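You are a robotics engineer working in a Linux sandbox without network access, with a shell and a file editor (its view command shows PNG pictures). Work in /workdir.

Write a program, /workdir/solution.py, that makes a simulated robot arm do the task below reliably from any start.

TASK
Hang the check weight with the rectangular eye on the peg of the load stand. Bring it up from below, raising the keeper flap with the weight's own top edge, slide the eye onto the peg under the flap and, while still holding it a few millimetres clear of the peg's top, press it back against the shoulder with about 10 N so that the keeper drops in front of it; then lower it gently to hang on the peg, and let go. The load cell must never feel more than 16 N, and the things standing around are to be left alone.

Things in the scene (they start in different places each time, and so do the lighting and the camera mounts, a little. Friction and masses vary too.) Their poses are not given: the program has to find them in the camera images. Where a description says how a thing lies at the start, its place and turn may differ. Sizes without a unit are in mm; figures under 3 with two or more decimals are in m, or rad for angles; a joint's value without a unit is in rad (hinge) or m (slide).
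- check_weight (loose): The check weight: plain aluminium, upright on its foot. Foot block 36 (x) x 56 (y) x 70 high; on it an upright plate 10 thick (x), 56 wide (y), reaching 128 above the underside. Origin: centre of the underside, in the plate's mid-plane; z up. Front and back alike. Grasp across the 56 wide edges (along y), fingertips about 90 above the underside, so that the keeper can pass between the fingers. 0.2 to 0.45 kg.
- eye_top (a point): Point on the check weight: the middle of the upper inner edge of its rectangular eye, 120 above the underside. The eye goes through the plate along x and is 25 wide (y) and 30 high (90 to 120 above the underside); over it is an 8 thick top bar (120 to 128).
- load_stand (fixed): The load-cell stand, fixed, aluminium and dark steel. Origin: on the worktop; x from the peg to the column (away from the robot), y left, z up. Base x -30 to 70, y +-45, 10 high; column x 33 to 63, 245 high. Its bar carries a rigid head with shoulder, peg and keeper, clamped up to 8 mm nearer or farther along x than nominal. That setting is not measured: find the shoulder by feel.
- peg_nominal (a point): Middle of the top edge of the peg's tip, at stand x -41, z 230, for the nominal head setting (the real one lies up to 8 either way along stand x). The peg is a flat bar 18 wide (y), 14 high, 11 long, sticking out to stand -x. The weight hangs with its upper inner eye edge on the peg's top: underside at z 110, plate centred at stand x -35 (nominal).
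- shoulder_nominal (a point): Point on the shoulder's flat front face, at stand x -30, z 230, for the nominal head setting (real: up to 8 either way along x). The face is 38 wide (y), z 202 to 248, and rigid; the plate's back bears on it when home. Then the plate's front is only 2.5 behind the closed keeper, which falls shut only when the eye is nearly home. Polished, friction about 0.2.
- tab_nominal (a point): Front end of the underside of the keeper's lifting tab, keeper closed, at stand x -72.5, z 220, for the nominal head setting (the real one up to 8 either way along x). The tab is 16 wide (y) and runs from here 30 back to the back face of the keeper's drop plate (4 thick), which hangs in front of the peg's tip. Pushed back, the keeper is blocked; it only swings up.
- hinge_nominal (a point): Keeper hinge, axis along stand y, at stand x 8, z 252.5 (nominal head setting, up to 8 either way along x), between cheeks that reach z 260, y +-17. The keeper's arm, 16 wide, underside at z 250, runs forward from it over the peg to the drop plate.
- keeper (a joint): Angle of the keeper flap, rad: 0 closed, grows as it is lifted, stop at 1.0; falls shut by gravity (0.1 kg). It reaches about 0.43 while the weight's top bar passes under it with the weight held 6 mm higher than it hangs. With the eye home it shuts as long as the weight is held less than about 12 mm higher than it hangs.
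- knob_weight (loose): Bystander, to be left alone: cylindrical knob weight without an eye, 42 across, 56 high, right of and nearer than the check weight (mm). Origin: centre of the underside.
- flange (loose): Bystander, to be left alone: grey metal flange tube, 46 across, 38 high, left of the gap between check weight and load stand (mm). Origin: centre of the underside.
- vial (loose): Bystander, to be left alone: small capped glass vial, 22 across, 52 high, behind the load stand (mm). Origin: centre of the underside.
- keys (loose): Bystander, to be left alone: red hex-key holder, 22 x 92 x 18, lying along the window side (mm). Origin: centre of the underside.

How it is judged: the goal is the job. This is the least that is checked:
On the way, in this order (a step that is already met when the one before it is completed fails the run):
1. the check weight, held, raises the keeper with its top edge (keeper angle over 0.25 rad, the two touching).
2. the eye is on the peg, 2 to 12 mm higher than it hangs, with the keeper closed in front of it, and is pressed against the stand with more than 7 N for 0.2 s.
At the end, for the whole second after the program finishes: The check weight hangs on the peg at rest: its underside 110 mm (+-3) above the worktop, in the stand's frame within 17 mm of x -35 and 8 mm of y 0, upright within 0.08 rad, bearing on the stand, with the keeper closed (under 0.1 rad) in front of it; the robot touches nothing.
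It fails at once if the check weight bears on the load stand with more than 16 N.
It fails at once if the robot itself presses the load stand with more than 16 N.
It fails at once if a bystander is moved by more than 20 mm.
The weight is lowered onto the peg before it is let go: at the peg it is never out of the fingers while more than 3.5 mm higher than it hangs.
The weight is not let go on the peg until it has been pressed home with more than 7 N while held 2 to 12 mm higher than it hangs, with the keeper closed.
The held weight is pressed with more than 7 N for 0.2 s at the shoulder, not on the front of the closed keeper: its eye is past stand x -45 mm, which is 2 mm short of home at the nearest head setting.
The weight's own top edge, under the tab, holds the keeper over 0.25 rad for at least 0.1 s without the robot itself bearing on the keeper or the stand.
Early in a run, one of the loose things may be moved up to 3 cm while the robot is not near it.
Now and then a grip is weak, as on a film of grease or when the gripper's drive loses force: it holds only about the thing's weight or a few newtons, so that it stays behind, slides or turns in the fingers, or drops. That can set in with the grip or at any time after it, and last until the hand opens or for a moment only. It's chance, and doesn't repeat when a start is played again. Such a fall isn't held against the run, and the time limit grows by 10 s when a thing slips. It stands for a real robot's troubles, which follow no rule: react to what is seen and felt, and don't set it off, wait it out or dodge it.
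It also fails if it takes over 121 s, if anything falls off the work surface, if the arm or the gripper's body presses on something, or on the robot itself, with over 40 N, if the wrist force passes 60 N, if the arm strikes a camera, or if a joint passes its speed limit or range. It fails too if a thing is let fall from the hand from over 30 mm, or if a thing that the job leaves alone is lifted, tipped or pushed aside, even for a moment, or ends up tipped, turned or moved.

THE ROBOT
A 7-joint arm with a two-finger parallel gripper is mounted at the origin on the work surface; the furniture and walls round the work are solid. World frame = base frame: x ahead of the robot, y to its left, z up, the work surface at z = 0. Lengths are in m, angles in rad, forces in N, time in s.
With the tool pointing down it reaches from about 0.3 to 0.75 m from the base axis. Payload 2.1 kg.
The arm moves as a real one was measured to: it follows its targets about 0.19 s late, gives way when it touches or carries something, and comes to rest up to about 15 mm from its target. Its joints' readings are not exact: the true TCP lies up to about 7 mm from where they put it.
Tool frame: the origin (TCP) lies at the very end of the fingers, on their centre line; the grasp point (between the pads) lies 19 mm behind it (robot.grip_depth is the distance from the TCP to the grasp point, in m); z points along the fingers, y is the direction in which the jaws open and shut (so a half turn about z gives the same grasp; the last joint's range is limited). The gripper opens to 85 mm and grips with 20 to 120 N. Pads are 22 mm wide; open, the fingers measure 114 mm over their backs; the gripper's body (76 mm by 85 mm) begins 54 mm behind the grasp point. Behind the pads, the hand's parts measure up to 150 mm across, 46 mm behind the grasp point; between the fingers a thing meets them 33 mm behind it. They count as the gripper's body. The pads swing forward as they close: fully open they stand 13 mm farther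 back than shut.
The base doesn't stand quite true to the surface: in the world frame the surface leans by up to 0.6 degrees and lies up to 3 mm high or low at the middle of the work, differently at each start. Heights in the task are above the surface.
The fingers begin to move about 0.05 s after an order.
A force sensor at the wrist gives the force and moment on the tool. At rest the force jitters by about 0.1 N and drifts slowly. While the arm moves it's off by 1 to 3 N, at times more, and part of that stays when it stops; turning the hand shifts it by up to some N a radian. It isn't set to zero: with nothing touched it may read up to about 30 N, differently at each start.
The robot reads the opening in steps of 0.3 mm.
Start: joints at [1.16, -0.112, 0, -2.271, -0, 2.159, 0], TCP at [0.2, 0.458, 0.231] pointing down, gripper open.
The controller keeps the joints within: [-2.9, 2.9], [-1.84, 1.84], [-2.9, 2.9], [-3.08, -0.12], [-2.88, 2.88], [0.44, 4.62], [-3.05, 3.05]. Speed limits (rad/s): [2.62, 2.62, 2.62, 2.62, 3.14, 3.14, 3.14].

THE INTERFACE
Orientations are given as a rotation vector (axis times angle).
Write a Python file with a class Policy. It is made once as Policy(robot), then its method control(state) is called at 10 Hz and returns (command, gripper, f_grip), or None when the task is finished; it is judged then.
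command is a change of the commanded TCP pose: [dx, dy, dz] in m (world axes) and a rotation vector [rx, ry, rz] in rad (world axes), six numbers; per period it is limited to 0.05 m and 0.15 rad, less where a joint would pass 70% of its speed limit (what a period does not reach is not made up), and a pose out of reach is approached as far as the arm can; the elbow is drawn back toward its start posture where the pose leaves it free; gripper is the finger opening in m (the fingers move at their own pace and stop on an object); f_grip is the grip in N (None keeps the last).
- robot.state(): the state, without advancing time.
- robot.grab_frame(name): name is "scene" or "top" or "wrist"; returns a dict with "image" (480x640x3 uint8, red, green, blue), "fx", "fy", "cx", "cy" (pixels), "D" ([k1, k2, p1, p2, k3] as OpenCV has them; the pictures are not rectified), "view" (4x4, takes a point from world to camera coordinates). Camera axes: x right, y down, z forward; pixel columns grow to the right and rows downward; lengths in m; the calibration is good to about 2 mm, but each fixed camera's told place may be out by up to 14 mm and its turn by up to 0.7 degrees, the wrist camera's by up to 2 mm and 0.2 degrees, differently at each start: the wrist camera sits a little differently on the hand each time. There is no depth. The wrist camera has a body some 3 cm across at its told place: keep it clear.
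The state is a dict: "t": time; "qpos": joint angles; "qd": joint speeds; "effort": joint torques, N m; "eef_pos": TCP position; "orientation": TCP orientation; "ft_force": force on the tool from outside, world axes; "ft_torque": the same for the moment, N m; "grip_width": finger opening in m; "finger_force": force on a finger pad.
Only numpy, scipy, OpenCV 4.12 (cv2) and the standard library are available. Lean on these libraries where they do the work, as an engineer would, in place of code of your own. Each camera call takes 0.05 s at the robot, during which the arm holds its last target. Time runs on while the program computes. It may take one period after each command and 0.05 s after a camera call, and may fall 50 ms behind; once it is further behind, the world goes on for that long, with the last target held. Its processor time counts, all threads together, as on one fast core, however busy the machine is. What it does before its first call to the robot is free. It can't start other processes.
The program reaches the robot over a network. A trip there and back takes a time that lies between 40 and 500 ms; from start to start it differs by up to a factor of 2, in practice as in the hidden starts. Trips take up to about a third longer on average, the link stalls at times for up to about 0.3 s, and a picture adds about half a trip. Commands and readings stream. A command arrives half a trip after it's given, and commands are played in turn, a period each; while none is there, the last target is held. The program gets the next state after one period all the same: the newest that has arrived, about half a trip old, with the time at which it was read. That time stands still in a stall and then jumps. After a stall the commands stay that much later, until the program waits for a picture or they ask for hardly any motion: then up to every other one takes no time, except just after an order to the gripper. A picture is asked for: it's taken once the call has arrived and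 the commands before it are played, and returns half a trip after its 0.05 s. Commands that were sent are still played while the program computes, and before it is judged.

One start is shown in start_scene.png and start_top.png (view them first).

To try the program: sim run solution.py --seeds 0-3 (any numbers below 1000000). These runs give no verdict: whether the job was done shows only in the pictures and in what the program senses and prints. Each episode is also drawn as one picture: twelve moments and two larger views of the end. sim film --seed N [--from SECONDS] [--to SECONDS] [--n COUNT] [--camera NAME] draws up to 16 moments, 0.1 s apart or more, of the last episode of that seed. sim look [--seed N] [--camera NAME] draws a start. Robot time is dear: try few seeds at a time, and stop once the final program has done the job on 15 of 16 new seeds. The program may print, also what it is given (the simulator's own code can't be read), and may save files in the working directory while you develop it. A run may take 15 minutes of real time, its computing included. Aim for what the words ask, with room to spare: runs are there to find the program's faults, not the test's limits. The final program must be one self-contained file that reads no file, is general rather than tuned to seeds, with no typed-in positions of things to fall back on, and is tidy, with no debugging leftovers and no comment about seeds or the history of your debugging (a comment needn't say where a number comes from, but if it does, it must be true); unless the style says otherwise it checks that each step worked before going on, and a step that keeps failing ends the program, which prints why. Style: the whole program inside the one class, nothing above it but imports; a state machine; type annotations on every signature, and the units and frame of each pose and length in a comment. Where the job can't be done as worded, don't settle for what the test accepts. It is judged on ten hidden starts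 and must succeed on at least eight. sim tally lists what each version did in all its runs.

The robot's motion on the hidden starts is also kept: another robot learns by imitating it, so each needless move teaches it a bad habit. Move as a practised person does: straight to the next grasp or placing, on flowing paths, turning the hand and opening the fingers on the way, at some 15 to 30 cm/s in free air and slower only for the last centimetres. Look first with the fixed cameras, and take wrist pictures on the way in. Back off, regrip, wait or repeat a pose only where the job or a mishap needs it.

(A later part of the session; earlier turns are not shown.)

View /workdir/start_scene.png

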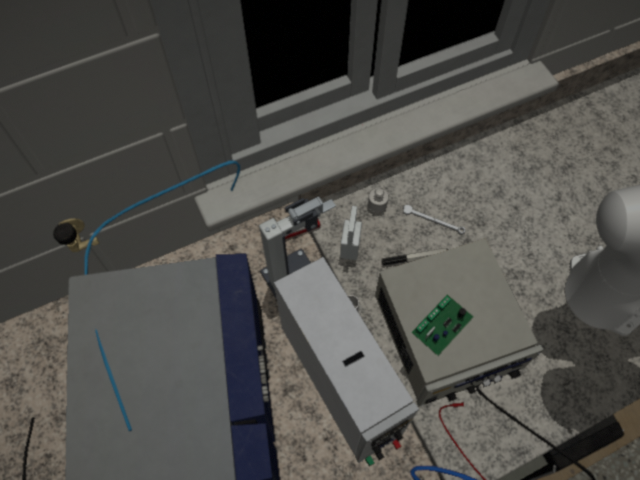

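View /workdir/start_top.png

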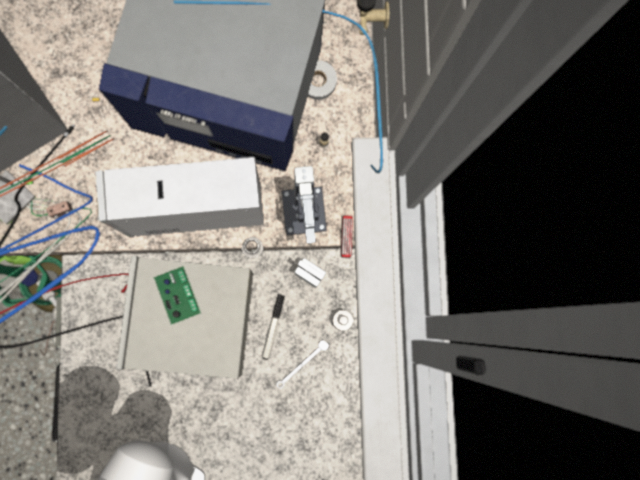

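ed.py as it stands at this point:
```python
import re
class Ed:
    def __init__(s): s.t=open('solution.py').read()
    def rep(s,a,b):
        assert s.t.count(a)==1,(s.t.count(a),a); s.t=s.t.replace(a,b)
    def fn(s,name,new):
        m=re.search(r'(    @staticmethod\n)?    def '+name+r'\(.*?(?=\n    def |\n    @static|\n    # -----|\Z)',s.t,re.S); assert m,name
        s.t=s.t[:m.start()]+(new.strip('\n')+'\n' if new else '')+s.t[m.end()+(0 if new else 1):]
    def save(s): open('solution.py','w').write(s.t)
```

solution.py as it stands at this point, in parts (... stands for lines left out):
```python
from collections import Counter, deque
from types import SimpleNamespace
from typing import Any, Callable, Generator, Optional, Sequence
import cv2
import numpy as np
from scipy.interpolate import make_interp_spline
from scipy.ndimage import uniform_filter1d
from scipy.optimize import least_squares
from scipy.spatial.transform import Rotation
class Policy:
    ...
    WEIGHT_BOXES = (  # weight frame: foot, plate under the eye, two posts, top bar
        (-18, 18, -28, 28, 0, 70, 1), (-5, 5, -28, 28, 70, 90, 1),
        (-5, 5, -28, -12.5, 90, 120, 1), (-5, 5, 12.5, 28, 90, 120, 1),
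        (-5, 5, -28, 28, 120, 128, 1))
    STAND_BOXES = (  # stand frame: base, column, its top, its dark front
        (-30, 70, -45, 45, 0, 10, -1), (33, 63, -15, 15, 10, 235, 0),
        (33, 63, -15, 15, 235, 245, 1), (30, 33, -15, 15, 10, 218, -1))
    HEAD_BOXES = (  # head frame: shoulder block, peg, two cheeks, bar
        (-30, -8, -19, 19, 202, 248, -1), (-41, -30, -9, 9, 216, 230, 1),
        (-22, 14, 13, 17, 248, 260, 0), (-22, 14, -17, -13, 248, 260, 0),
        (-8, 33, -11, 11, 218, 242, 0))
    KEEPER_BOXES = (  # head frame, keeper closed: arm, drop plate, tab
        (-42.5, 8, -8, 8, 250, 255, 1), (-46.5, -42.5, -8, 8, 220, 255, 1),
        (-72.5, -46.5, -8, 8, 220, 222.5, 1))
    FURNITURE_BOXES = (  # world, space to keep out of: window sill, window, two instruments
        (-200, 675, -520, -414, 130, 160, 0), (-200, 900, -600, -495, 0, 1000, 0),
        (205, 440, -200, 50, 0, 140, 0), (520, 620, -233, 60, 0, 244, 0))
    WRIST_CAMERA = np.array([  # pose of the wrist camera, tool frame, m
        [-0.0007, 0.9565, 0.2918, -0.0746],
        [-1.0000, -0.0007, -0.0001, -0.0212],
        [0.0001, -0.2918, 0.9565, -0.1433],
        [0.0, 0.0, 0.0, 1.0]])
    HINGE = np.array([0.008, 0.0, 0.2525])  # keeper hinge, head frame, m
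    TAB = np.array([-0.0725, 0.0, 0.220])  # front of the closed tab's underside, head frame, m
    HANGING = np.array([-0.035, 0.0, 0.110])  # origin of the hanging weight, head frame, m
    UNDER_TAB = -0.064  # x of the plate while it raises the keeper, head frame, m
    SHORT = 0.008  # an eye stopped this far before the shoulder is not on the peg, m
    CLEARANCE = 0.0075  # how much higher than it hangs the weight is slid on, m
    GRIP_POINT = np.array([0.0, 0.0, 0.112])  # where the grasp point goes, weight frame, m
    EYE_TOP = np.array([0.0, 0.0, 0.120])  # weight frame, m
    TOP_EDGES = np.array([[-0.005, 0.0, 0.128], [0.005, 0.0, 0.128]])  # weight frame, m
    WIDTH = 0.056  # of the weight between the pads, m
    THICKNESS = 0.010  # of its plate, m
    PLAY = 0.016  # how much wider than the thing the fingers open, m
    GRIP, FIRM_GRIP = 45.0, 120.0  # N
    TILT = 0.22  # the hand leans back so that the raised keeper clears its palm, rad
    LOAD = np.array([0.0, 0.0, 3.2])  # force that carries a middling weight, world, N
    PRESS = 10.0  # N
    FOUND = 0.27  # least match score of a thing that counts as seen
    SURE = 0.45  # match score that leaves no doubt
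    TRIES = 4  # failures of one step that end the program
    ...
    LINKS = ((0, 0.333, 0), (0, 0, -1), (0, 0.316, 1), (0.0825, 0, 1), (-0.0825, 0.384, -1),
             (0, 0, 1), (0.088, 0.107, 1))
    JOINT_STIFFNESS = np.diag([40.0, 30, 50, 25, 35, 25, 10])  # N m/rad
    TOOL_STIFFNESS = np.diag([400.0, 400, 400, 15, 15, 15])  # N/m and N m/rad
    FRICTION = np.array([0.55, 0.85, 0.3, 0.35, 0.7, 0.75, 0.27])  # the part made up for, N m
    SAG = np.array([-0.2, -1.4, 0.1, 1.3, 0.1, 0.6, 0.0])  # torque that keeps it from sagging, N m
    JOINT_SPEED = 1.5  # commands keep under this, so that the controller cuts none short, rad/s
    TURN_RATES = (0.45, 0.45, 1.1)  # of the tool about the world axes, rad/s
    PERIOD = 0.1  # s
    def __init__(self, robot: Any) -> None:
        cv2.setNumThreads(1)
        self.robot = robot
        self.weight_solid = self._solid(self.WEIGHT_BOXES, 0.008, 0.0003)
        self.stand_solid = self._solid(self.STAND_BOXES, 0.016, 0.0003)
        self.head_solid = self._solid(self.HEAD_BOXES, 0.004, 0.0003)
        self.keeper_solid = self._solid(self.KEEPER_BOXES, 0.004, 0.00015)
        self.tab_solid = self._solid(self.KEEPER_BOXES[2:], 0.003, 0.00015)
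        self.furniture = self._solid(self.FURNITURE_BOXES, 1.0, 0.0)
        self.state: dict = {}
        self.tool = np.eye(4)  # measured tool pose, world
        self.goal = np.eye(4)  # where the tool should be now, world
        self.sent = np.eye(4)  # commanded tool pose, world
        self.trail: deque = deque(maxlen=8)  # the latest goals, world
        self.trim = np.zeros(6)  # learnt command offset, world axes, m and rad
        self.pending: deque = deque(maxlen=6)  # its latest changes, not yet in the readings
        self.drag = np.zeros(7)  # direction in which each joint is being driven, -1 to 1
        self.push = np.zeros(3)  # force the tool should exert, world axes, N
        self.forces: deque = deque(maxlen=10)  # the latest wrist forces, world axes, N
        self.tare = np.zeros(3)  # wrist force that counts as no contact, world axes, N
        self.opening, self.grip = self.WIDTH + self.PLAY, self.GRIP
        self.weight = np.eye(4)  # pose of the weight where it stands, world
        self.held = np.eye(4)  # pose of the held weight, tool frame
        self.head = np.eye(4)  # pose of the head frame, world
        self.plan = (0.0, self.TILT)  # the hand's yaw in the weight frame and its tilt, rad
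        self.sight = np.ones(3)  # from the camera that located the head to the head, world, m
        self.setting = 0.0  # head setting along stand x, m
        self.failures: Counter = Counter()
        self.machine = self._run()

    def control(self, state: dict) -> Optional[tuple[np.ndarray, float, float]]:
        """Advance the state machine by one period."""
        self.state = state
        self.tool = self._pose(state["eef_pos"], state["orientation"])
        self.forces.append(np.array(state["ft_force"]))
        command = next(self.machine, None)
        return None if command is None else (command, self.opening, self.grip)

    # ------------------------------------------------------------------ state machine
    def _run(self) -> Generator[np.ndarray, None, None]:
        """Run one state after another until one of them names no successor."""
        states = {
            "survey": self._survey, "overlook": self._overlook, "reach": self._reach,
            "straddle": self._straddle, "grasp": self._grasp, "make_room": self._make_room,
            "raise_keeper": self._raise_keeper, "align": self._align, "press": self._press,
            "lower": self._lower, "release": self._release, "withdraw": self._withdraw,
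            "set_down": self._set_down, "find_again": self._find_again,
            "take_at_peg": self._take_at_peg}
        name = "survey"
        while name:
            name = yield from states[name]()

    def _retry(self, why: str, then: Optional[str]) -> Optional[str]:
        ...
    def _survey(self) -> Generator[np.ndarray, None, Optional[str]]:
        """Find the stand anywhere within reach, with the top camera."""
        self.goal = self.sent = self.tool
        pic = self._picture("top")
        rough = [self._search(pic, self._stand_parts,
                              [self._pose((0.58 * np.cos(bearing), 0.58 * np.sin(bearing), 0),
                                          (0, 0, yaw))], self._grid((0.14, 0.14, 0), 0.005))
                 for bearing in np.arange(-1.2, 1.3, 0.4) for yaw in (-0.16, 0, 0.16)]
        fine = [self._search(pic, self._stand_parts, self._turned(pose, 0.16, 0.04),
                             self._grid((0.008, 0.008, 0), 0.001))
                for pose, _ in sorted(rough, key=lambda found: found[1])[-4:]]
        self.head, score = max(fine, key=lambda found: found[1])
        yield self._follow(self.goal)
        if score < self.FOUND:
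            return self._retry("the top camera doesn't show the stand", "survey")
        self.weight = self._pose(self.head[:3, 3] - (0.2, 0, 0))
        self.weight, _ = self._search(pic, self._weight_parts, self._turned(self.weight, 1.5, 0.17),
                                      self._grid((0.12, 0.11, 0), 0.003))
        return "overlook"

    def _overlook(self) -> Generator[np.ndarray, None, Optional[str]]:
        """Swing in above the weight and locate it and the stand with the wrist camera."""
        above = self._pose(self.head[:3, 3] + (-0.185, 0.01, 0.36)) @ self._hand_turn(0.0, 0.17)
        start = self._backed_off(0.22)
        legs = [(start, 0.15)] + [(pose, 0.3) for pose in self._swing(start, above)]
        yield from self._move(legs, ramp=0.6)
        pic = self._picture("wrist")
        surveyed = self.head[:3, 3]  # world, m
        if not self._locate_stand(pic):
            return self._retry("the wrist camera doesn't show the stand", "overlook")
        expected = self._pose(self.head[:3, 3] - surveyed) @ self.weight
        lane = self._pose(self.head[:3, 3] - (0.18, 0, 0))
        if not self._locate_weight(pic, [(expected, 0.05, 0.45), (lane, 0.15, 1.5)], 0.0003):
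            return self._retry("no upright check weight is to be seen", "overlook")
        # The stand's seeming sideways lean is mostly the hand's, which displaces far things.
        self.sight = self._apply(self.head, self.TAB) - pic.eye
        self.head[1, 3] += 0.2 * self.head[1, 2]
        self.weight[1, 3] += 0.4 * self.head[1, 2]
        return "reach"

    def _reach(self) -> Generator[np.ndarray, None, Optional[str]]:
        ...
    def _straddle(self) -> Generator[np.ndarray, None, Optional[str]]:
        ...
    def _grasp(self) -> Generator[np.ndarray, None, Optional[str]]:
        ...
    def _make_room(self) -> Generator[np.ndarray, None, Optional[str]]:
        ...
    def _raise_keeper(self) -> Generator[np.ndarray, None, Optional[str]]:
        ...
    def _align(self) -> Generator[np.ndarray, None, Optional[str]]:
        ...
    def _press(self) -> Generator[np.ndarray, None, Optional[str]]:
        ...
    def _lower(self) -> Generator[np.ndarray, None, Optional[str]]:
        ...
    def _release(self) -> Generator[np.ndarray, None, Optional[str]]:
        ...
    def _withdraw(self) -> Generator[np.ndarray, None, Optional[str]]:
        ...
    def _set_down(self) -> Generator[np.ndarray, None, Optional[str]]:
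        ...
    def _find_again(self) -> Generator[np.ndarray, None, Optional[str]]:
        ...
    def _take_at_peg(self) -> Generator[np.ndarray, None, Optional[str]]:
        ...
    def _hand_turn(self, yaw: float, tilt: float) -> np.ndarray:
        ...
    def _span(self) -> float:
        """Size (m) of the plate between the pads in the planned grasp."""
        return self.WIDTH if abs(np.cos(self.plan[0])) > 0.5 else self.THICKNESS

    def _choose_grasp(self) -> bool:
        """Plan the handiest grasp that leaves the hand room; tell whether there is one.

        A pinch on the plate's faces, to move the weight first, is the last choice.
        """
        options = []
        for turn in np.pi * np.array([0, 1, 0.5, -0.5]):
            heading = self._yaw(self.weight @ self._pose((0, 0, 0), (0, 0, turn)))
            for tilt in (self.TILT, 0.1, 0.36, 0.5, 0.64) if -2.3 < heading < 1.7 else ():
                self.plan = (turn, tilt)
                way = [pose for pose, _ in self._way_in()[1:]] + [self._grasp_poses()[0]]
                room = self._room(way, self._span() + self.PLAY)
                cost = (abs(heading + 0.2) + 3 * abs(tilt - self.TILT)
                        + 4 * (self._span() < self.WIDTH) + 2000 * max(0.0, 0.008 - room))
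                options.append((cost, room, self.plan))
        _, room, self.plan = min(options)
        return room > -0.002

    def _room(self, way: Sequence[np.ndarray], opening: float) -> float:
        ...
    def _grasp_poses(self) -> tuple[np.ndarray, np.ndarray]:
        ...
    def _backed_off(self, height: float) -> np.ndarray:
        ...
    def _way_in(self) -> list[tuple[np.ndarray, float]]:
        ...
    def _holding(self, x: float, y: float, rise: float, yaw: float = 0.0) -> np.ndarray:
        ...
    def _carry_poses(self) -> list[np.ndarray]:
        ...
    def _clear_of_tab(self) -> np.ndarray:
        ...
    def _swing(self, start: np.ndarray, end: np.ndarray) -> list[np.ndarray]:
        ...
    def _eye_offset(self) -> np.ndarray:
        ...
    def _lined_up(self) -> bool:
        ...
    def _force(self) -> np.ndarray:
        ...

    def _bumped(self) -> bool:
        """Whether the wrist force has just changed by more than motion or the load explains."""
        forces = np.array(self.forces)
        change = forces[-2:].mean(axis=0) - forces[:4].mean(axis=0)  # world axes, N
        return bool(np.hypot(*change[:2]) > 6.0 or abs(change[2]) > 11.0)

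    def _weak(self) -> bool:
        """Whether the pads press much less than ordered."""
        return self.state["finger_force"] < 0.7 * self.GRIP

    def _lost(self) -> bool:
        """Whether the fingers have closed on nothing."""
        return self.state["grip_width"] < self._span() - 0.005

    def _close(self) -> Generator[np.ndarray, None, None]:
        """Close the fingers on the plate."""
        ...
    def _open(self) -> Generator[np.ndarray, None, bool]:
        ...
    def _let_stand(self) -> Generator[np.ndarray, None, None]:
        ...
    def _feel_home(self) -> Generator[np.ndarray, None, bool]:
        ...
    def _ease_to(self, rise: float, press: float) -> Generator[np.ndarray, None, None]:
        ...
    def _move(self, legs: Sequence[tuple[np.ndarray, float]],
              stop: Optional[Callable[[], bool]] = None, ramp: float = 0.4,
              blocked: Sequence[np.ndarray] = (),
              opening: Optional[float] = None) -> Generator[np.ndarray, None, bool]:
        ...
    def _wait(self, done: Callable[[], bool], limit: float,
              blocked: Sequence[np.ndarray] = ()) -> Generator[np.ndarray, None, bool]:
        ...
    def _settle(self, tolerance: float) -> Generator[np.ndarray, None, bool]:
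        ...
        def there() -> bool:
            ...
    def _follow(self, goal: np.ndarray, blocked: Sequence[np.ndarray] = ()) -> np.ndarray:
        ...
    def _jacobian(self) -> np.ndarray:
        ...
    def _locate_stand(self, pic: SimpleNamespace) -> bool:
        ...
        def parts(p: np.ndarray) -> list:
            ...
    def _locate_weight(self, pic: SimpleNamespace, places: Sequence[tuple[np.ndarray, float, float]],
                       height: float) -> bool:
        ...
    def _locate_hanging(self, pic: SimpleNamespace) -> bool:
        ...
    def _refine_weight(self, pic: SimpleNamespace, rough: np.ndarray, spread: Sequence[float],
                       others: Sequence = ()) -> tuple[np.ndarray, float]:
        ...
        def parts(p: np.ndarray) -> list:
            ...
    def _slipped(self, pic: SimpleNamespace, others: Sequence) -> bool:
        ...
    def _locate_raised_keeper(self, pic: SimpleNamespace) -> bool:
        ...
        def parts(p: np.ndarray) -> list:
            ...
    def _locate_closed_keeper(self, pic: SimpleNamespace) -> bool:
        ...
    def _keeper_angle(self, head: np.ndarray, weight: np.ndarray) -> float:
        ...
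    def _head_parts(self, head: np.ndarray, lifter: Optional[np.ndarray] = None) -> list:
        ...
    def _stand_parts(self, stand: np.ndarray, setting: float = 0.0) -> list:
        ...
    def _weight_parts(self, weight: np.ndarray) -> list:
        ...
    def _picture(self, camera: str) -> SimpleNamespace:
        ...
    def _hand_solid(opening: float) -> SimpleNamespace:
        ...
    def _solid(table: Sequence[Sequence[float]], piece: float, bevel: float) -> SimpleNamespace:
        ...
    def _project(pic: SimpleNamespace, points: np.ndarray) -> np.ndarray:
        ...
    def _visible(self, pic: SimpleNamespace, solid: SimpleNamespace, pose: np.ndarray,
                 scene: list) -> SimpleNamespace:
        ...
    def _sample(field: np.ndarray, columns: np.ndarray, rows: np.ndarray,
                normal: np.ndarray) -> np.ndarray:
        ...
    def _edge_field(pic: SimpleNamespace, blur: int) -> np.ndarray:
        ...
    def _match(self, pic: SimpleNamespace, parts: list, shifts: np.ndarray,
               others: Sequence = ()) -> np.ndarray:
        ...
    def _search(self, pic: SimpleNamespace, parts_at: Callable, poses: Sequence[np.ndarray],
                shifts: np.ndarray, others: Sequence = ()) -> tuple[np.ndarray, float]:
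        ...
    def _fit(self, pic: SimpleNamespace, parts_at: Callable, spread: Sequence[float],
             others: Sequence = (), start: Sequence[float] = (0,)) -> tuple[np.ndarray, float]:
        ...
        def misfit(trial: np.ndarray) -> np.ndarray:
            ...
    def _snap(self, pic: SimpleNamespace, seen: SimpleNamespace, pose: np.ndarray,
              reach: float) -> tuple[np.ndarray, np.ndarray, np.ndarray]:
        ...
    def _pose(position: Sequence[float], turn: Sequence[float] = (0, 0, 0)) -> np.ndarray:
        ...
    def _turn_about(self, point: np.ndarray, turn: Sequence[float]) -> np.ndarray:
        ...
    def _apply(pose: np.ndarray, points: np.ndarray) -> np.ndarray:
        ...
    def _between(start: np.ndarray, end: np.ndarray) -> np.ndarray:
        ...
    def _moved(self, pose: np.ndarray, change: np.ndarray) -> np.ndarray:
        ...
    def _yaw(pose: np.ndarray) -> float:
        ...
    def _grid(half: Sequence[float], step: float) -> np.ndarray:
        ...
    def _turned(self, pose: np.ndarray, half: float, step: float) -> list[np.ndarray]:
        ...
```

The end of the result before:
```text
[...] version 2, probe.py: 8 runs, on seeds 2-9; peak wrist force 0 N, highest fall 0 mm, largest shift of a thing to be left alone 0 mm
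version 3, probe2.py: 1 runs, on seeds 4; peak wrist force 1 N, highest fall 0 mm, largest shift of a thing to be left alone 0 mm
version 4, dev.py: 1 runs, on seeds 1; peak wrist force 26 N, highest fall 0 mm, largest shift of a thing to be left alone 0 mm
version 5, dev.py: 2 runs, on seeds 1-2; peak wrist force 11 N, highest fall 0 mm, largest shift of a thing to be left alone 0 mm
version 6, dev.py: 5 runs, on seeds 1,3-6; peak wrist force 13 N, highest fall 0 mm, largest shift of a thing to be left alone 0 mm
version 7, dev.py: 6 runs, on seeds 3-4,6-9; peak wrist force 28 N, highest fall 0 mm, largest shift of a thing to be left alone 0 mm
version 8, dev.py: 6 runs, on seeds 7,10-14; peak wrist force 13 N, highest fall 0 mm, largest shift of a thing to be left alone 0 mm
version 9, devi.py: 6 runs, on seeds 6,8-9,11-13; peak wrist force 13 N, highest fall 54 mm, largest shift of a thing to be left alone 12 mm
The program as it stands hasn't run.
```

```bash
cd /workdir && sed -n 222,254p solution.py; echo ......; sed -n 714,785p solution.py; echo .....; sed -n 998,1050p solution.py; cat show.py
```

```text
    def _make_room(self) -> Generator[np.ndarray, None, Optional[str]]:
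        """Stand the weight, pinched by its plate's faces, where the hand fits across its edges."""
        x, y = self.weight[:2, 3]  # world, m
        sill = self.furniture.boxes[0, 1, 1]  # y of its edge, world, m
        shift = np.array([min(0.0, self.head[0, 3] - 0.18 - x),
                          np.clip(y, sill + 0.09, sill + 0.12) - y, 0.0])
        lift = np.array([0.0, 0.0, 0.012])
        legs = [(self._pose(step) @ self.goal, speed)
                for step, speed in ((lift + 0.4 * shift, 0.08), (lift + shift, 0.1), (shift, 0.03))]
        self.weight = self._pose(shift) @ self.weight
        self.push = self.LOAD.copy()
        if not (yield from self._move(legs, self._lost, ramp=0.3)):
            return self._retry("the weight slid out of the fingers", "find_again")
        yield from self._let_stand()
        return self._retry("the weight stood too close to something for its grasp", "reach")

    def _raise_keeper(self) -> Generator[np.ndarray, None, Optional[str]]:
        """Carry the weight in under the tab and up, so that its top edge lifts the keeper."""
        self.push = self.LOAD.copy()
        way = self._carry_poses()
        legs = list(zip(way, (0.1, 0.18, 0.18, 0.06, 0.04, 0.03)))
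        if self.goal[2, 3] > way[0][2, 3]:
            legs = legs[2:]
        if (yield from self._move(legs, lambda: self._weak() or self._bumped())):
            yield from self._settle(0.012)
        if self._lost():
            return self._retry("the weight slid out of the fingers", "find_again")
        if self._weak():
            return self._retry("the grip has lost its force", "set_down")
        if self._bumped():
            return self._retry("something was in the way to the tab", "withdraw")
        return "align"

......

    def _slipped(self, pic: SimpleNamespace, others: Sequence) -> bool:
        """Whether the weight has moved in the hand; if so, update its pose there."""
        expected = pic.tool @ self.held
        swung = [expected @ self._turn_about(self.GRIP_POINT, (0, pitch, 0))
                 for pitch in np.linspace(-0.15, 0.15, 11)]
        shifts = (self._grid((0.014, 0, 0.018), 0.001) - (0, 0, 0.012)) @ expected[:3, :3].T
        rough, _ = self._search(pic, self._weight_parts, swung, shifts, others)
        weight, score = self._refine_weight(pic, rough, (0.002, 0.002, 0.002, 0.005, 0.02, 0.005),
                                            others)
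        if score < self.FOUND:
            return True
        # Distance from the camera is known poorly, so slip is judged in the picture.
        marks = np.array([self.EYE_TOP, 0.3 * self.EYE_TOP])  # weight frame, m
        before, now = (self._project(pic, self._apply(pose, marks)) for pose in (expected, weight))
        slipped = bool(np.abs(now - before).max() > 3.0)
        if slipped:
            self.held = np.linalg.inv(pic.tool) @ weight
        return slipped

    def _locate_raised_keeper(self, pic: SimpleNamespace) -> bool:
        """Update the head's place from the keeper lying on the held weight, if it does."""
        weight = pic.tool @ self.held
        others = self._weight_parts(weight)
        rough, _ = self._search(pic, lambda pose: self._head_parts(pose, weight), [self.head],
                                self._grid((0.01, 0.008, 0), 0.0005), others)

        def parts(p: np.ndarray) -> list:
            return self._head_parts(self._pose(p) @ self.head, weight)

        fitted, score = self._fit(pic, parts, (0.004, 0.004, 0.0002), others,
                                  rough[:3, 3] - self.head[:3, 3])
        (_, head), (_, keeper) = parts(fitted)
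        up, down = (self._match(pic, [(self.tab_solid, pose)], self._grid((0.002, 0, 0), 0.0005),
                                others).max() for pose in (keeper, head))
        raised = (score > 0.8 * self.FOUND and up > 0.8 * down
                  and self._keeper_angle(head, weight) > 0.25)
        if raised:
            self.head = head
        return raised

    def _locate_closed_keeper(self, pic: SimpleNamespace) -> bool:
        """Update the head's place from the keeper closed before the weight at home, if it is."""
        weight = pic.tool @ self.held
        others = self._weight_parts(weight)
        depth = self._apply(np.linalg.inv(self.head) @ weight, self.EYE_TOP)[0] - self.HANGING[0]
        felt = self.head @ self._pose((depth, 0, 0))
        rough, _ = self._search(pic, self._head_parts, [felt],
                                self._grid((0, 0.004, 0.008), 0.0005) @ felt[:3, :3].T, others)
        fitted, score = self._fit(pic, lambda p: self._head_parts(rough @ self._pose(p)),
                                  (0.0002, 0.002, 0.002), others)
        if score > self.FOUND:
            self.head = rough @ self._pose(fitted)
        return score > self.FOUND

    def _keeper_angle(self, head: np.ndarray, weight: np.ndarray) -> float:
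        """Angle (rad) at which the tab lies on the weight's top, both poses in world."""
        x, _, z = (self.HINGE - self._apply(np.linalg.inv(head) @ weight, self.TOP_EDGES)).T
        drop = np.minimum((self.HINGE[2] - self.TAB[2]) / np.hypot(x, z), 1.0)
        return max(0.0, float(np.max(np.arcsin(drop) - np.arctan2(z, x))))

    def _head_parts(self, head: np.ndarray, lifter: Optional[np.ndarray] = None) -> list:
        """(solid, world pose) of head and keeper, closed or lying on a weight (poses in world)."""
        angle = 0.0 if lifter is None else self._keeper_angle(head, lifter)
        return [(self.head_solid, head),
                (self.keeper_solid, head @ self._turn_about(self.HINGE, (0, angle, 0)))]

    def _stand_parts(self, stand: np.ndarray, setting: float = 0.0) -> list:
        """(solid, world pose) of stand, head and closed keeper, for a head setting (m)."""
        return [(self.stand_solid, stand), *self._head_parts(stand @ self._pose((setting, 0, 0)))]

    def _weight_parts(self, weight: np.ndarray) -> list:
.....

    @staticmethod
    def _between(start: np.ndarray, end: np.ndarray) -> np.ndarray:
        """Shift (m) and rotation vector (rad), world axes, that take one world pose to another."""
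        turn = Rotation.from_matrix(end[:3, :3] @ start[:3, :3].T).as_rotvec()
        return np.r_[end[:3, 3] - start[:3, 3], turn]

    def _moved(self, pose: np.ndarray, change: np.ndarray) -> np.ndarray:
        """A world pose after a shift (m) and a turn about its origin (rad), world axes."""
        return self._pose(change[:3]) @ self._turn_about(pose[:3, 3], change[3:]) @ pose

    @staticmethod
    def _yaw(pose: np.ndarray) -> float:
        """Heading (rad) of a pose's x axis in its parent frame."""
        return float(np.arctan2(pose[1, 0], pose[0, 0]))

    @staticmethod
    def _grid(half: Sequence[float], step: float) -> np.ndarray:
        """Shifts (m) a step apart that fill a box of the given half sizes (m)."""
        axes = [step * np.arange(-round(h / step), round(h / step) + 1) for h in half]
        return np.stack(np.meshgrid(*axes), axis=-1).reshape(-1, 3)

    def _turned(self, pose: np.ndarray, half: float, step: float) -> list[np.ndarray]:
        """A pose (world) turned about its own z in steps, up to half either way (rad)."""
        return [pose @ self._pose((0, 0, 0), turn) for turn in self._grid((0, 0, half), step)]
from off import *
import sys
from solution import Policy
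P=Policy(None);L,F=pickle.load(open(f'data/r{sys.argv[1]}.pkl','rb'));T=[]
for f in F:
    if f['cam']!='wrist': continue
    pic=getpic(P,f,'wrist',f['st']['grip_width']);img,A=draw(P,f,pic,[],z=2)
    for ps,os,sc in f['fits']:
        g=lambda ps:[(getattr(P,n),X) for n,X in ps]
        img,A=draw(P,f,pic,g(ps),g(os),z=2,img=img)
    img=np.ascontiguousarray(img[::-1,::-1][40:,400:1060]);cv2.putText(img,f"{f['phase']} {f['st']['t']:.1f}",(10,30),0,1,(0,255,255),2);T.append(img)
cv2.imwrite('pics/a.png',tile(T,3 if len(T)<7 else 5))
if len(sys.argv)>2:
  for l in L[::int(sys.argv[4])]:
    if float(sys.argv[2])<=l['st']['t']<=float(sys.argv[3]):
        f=lambda a,p=1:' '.join(f'{x:5.{p}f}' for x in a)
        print(f"{l['st']['t']:5.1f} {l['ph'][:5]} e",f(P._between(l['goal'],l['tool'])*1e3),'|eye',f(l['eye']*1e3),'|F',f(l['F']),'|p',f(l['push'][::2]),'|t',f(l['trim'][:3]*1e3),'|',''.join('-0+'[int(round(d))+1] for d in l['drag']),f"{l['st']['grip_width']*1e3:.1f} {l['st']['finger_force']:.0f}")
```

```bash
cd /workdir && cp solution.py sol_v9.py && cat > e10.py <<'EOF'
from ed import *
e=Ed()
# loosening
e.rep('''        self.tare = np.zeros(3)  # wrist''','''        self.squeezes: deque = deque(maxlen=5)  # the latest pad forces of this grip, N
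        self.loosened = False  # whether the pad force has dropped suddenly in this grip
        self.tare = np.zeros(3)  # wrist''')
e.rep('''        self.forces.append(np.array(state["ft_force"]))
''','''        self.forces.append(np.array(state["ft_force"]))
        self.squeezes.append(state["finger_force"])
        pads = list(self.squeezes)
        self.loosened |= min(pads[:2]) - max(pads[-2:]) > 1.1
''')
e.fn('_weak','''
    def _weak(self) -> bool:
        """Whether the pads press much less than ordered, or have been felt to give."""
        return self.state["finger_force"] < 0.7 * self.GRIP or self.loosened
''')
e.rep('''        name = "survey"
        while''','''        self.goal = self.sent = self.tool
        name = "survey"
        while''')
e.rep('''        self.goal = self.sent = self.tool
        pic = self._picture("top")''','''        pic = self._picture("top")''')
e.rep('''        # The stand's seeming sideways lean is mostly the hand's, which displaces far things.
        self.sight = self._apply(self.head, self.TAB) - pic.eye
''','''        self.sight = self._apply(self.head, self.TAB) - pic.eye
        # The stand's seeming sideways lean is mostly the hand's, which displaces far things.
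''')
e.rep('''                cost = (abs(heading + 0.2) + 3 * abs(tilt - self.TILT)
                        + 4 * (self._span() < self.WIDTH) + 2000 * max(0.0, 0.008 - room))''',
'''                cost = (abs(heading + 0.2) + 3 * abs(tilt - self.TILT) + 2000 * max(0.0, 0.008 - room)
                        + (4 if self._span() < self.WIDTH else 5 * (tilt > 0.4)))''')
e.rep('''        A pinch on the plate's faces, to move the weight first, is the last choice.''',
'''        A pinch on the plate's faces, to move the weight first, and a steep tilt come last.''')
e.save()
EOF
python3 e10.py
python3 - <<'EOF'
import pickle,glob,numpy as np,os
for fn in sorted(glob.glob('/workdir/data/r*.pkl'),key=os.path.getmtime):
    L,F=pickle.load(open(fn,'rb'))
    ks=[k for k,l in enumerate(L) if l['ph']=='grasp']
    if not ks: continue
    k=ks[0]
    while k+1 in ks:k+=1
    print(fn[-8:],' '.join(f"{l['st']['finger_force']:.1f}" for l in L[k-5:k+1]),'||',' '.join(f"{l['st']['finger_force']:.1f}" for l in L[k+1:k+14]))
EOF
```

```text
5506.pkl 0.0 0.0 0.0 0.0 2.1 49.1 || 49.5 49.5 49.5 49.5 49.5 49.4 49.2 49.2 49.2 49.2 49.1 49.1 49.1
2822.pkl 0.0 0.0 0.0 0.0 0.0 48.5 || 48.4 48.4 48.4 48.4 48.1 48.1 48.1 48.2 48.2 48.2 48.2 48.2 48.2
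5993.pkl 0.0 0.0 0.0 0.0 0.0 45.8 || 45.9 45.9 45.9 45.9 45.8 45.8 45.8 45.8 45.8 45.8 45.8 45.8 45.8
5121.pkl 0.0 0.0 0.0 0.0 0.0 48.3 || 48.7 48.7 48.7 48.7 48.7 48.3 48.3 48.3 48.3 48.3 48.4 48.4 48.3
3799.pkl 0.0 0.0 0.0 0.0 0.0 47.0 || 46.9 46.9 46.9 46.9 46.8 46.7 46.6 46.6 46.6 46.6 46.6 46.6 46.6
3305.pkl 0.0 0.0 0.0 0.0 0.0 0.0 || 47.7 47.7 47.7 47.7 47.7 47.0 47.0 47.1 47.1 47.1 47.1 47.1 47.1
2662.pkl 0.0 0.0 0.0 0.0 0.0 0.9 || 22.8 22.8 22.8 22.8 22.8 22.4 21.7 20.0 16.6 20.9 0.0 0.0 0.0
5264.pkl 0.0 0.0 0.0 0.0 0.0 0.0 || 44.5 44.5 44.5 44.6 44.4 44.3 44.3 44.3 44.3 44.3 44.3 44.3 44.3
4420.pkl 0.0 0.0 0.0 0.0 0.0 0.3 || 49.2 49.2 49.2 49.2 49.2 49.0 48.9 48.9 48.9 48.9 48.8 48.8 48.8
0015.pkl 0.0 0.0 0.0 0.0 0.0 0.0 || 48.9 48.9 48.9 48.9 48.9 48.7 48.6 48.6 48.6 48.6 48.6 48.6 48.6
8180.pkl 0.0 0.0 0.0 0.0 0.0 0.0 || 48.7 48.7 48.7 48.7 48.5 48.4 48.4 48.4 48.4 48.3 48.3 48.3 48.4
2311.pkl 0.0 0.0 0.0 0.0 0.0 0.0 || 49.5 49.5 49.5 49.5 49.3 49.3 49.3 49.3 49.3 49.3 49.3 49.2 49.2
4795.pkl 0.0 0.0 0.0 0.0 0.0 24.1 || 50.2 50.2 50.2 50.2 50.2 50.3 49.6 49.6 49.5 49.5 49.5 49.5 49.5
9169.pkl 0.0 0.0 0.0 0.0 0.0 0.5 || 49.3 49.3 49.3 49.3 49.3 49.0 49.0 49.0 49.0 49.0 49.0 49.0 49.0
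```

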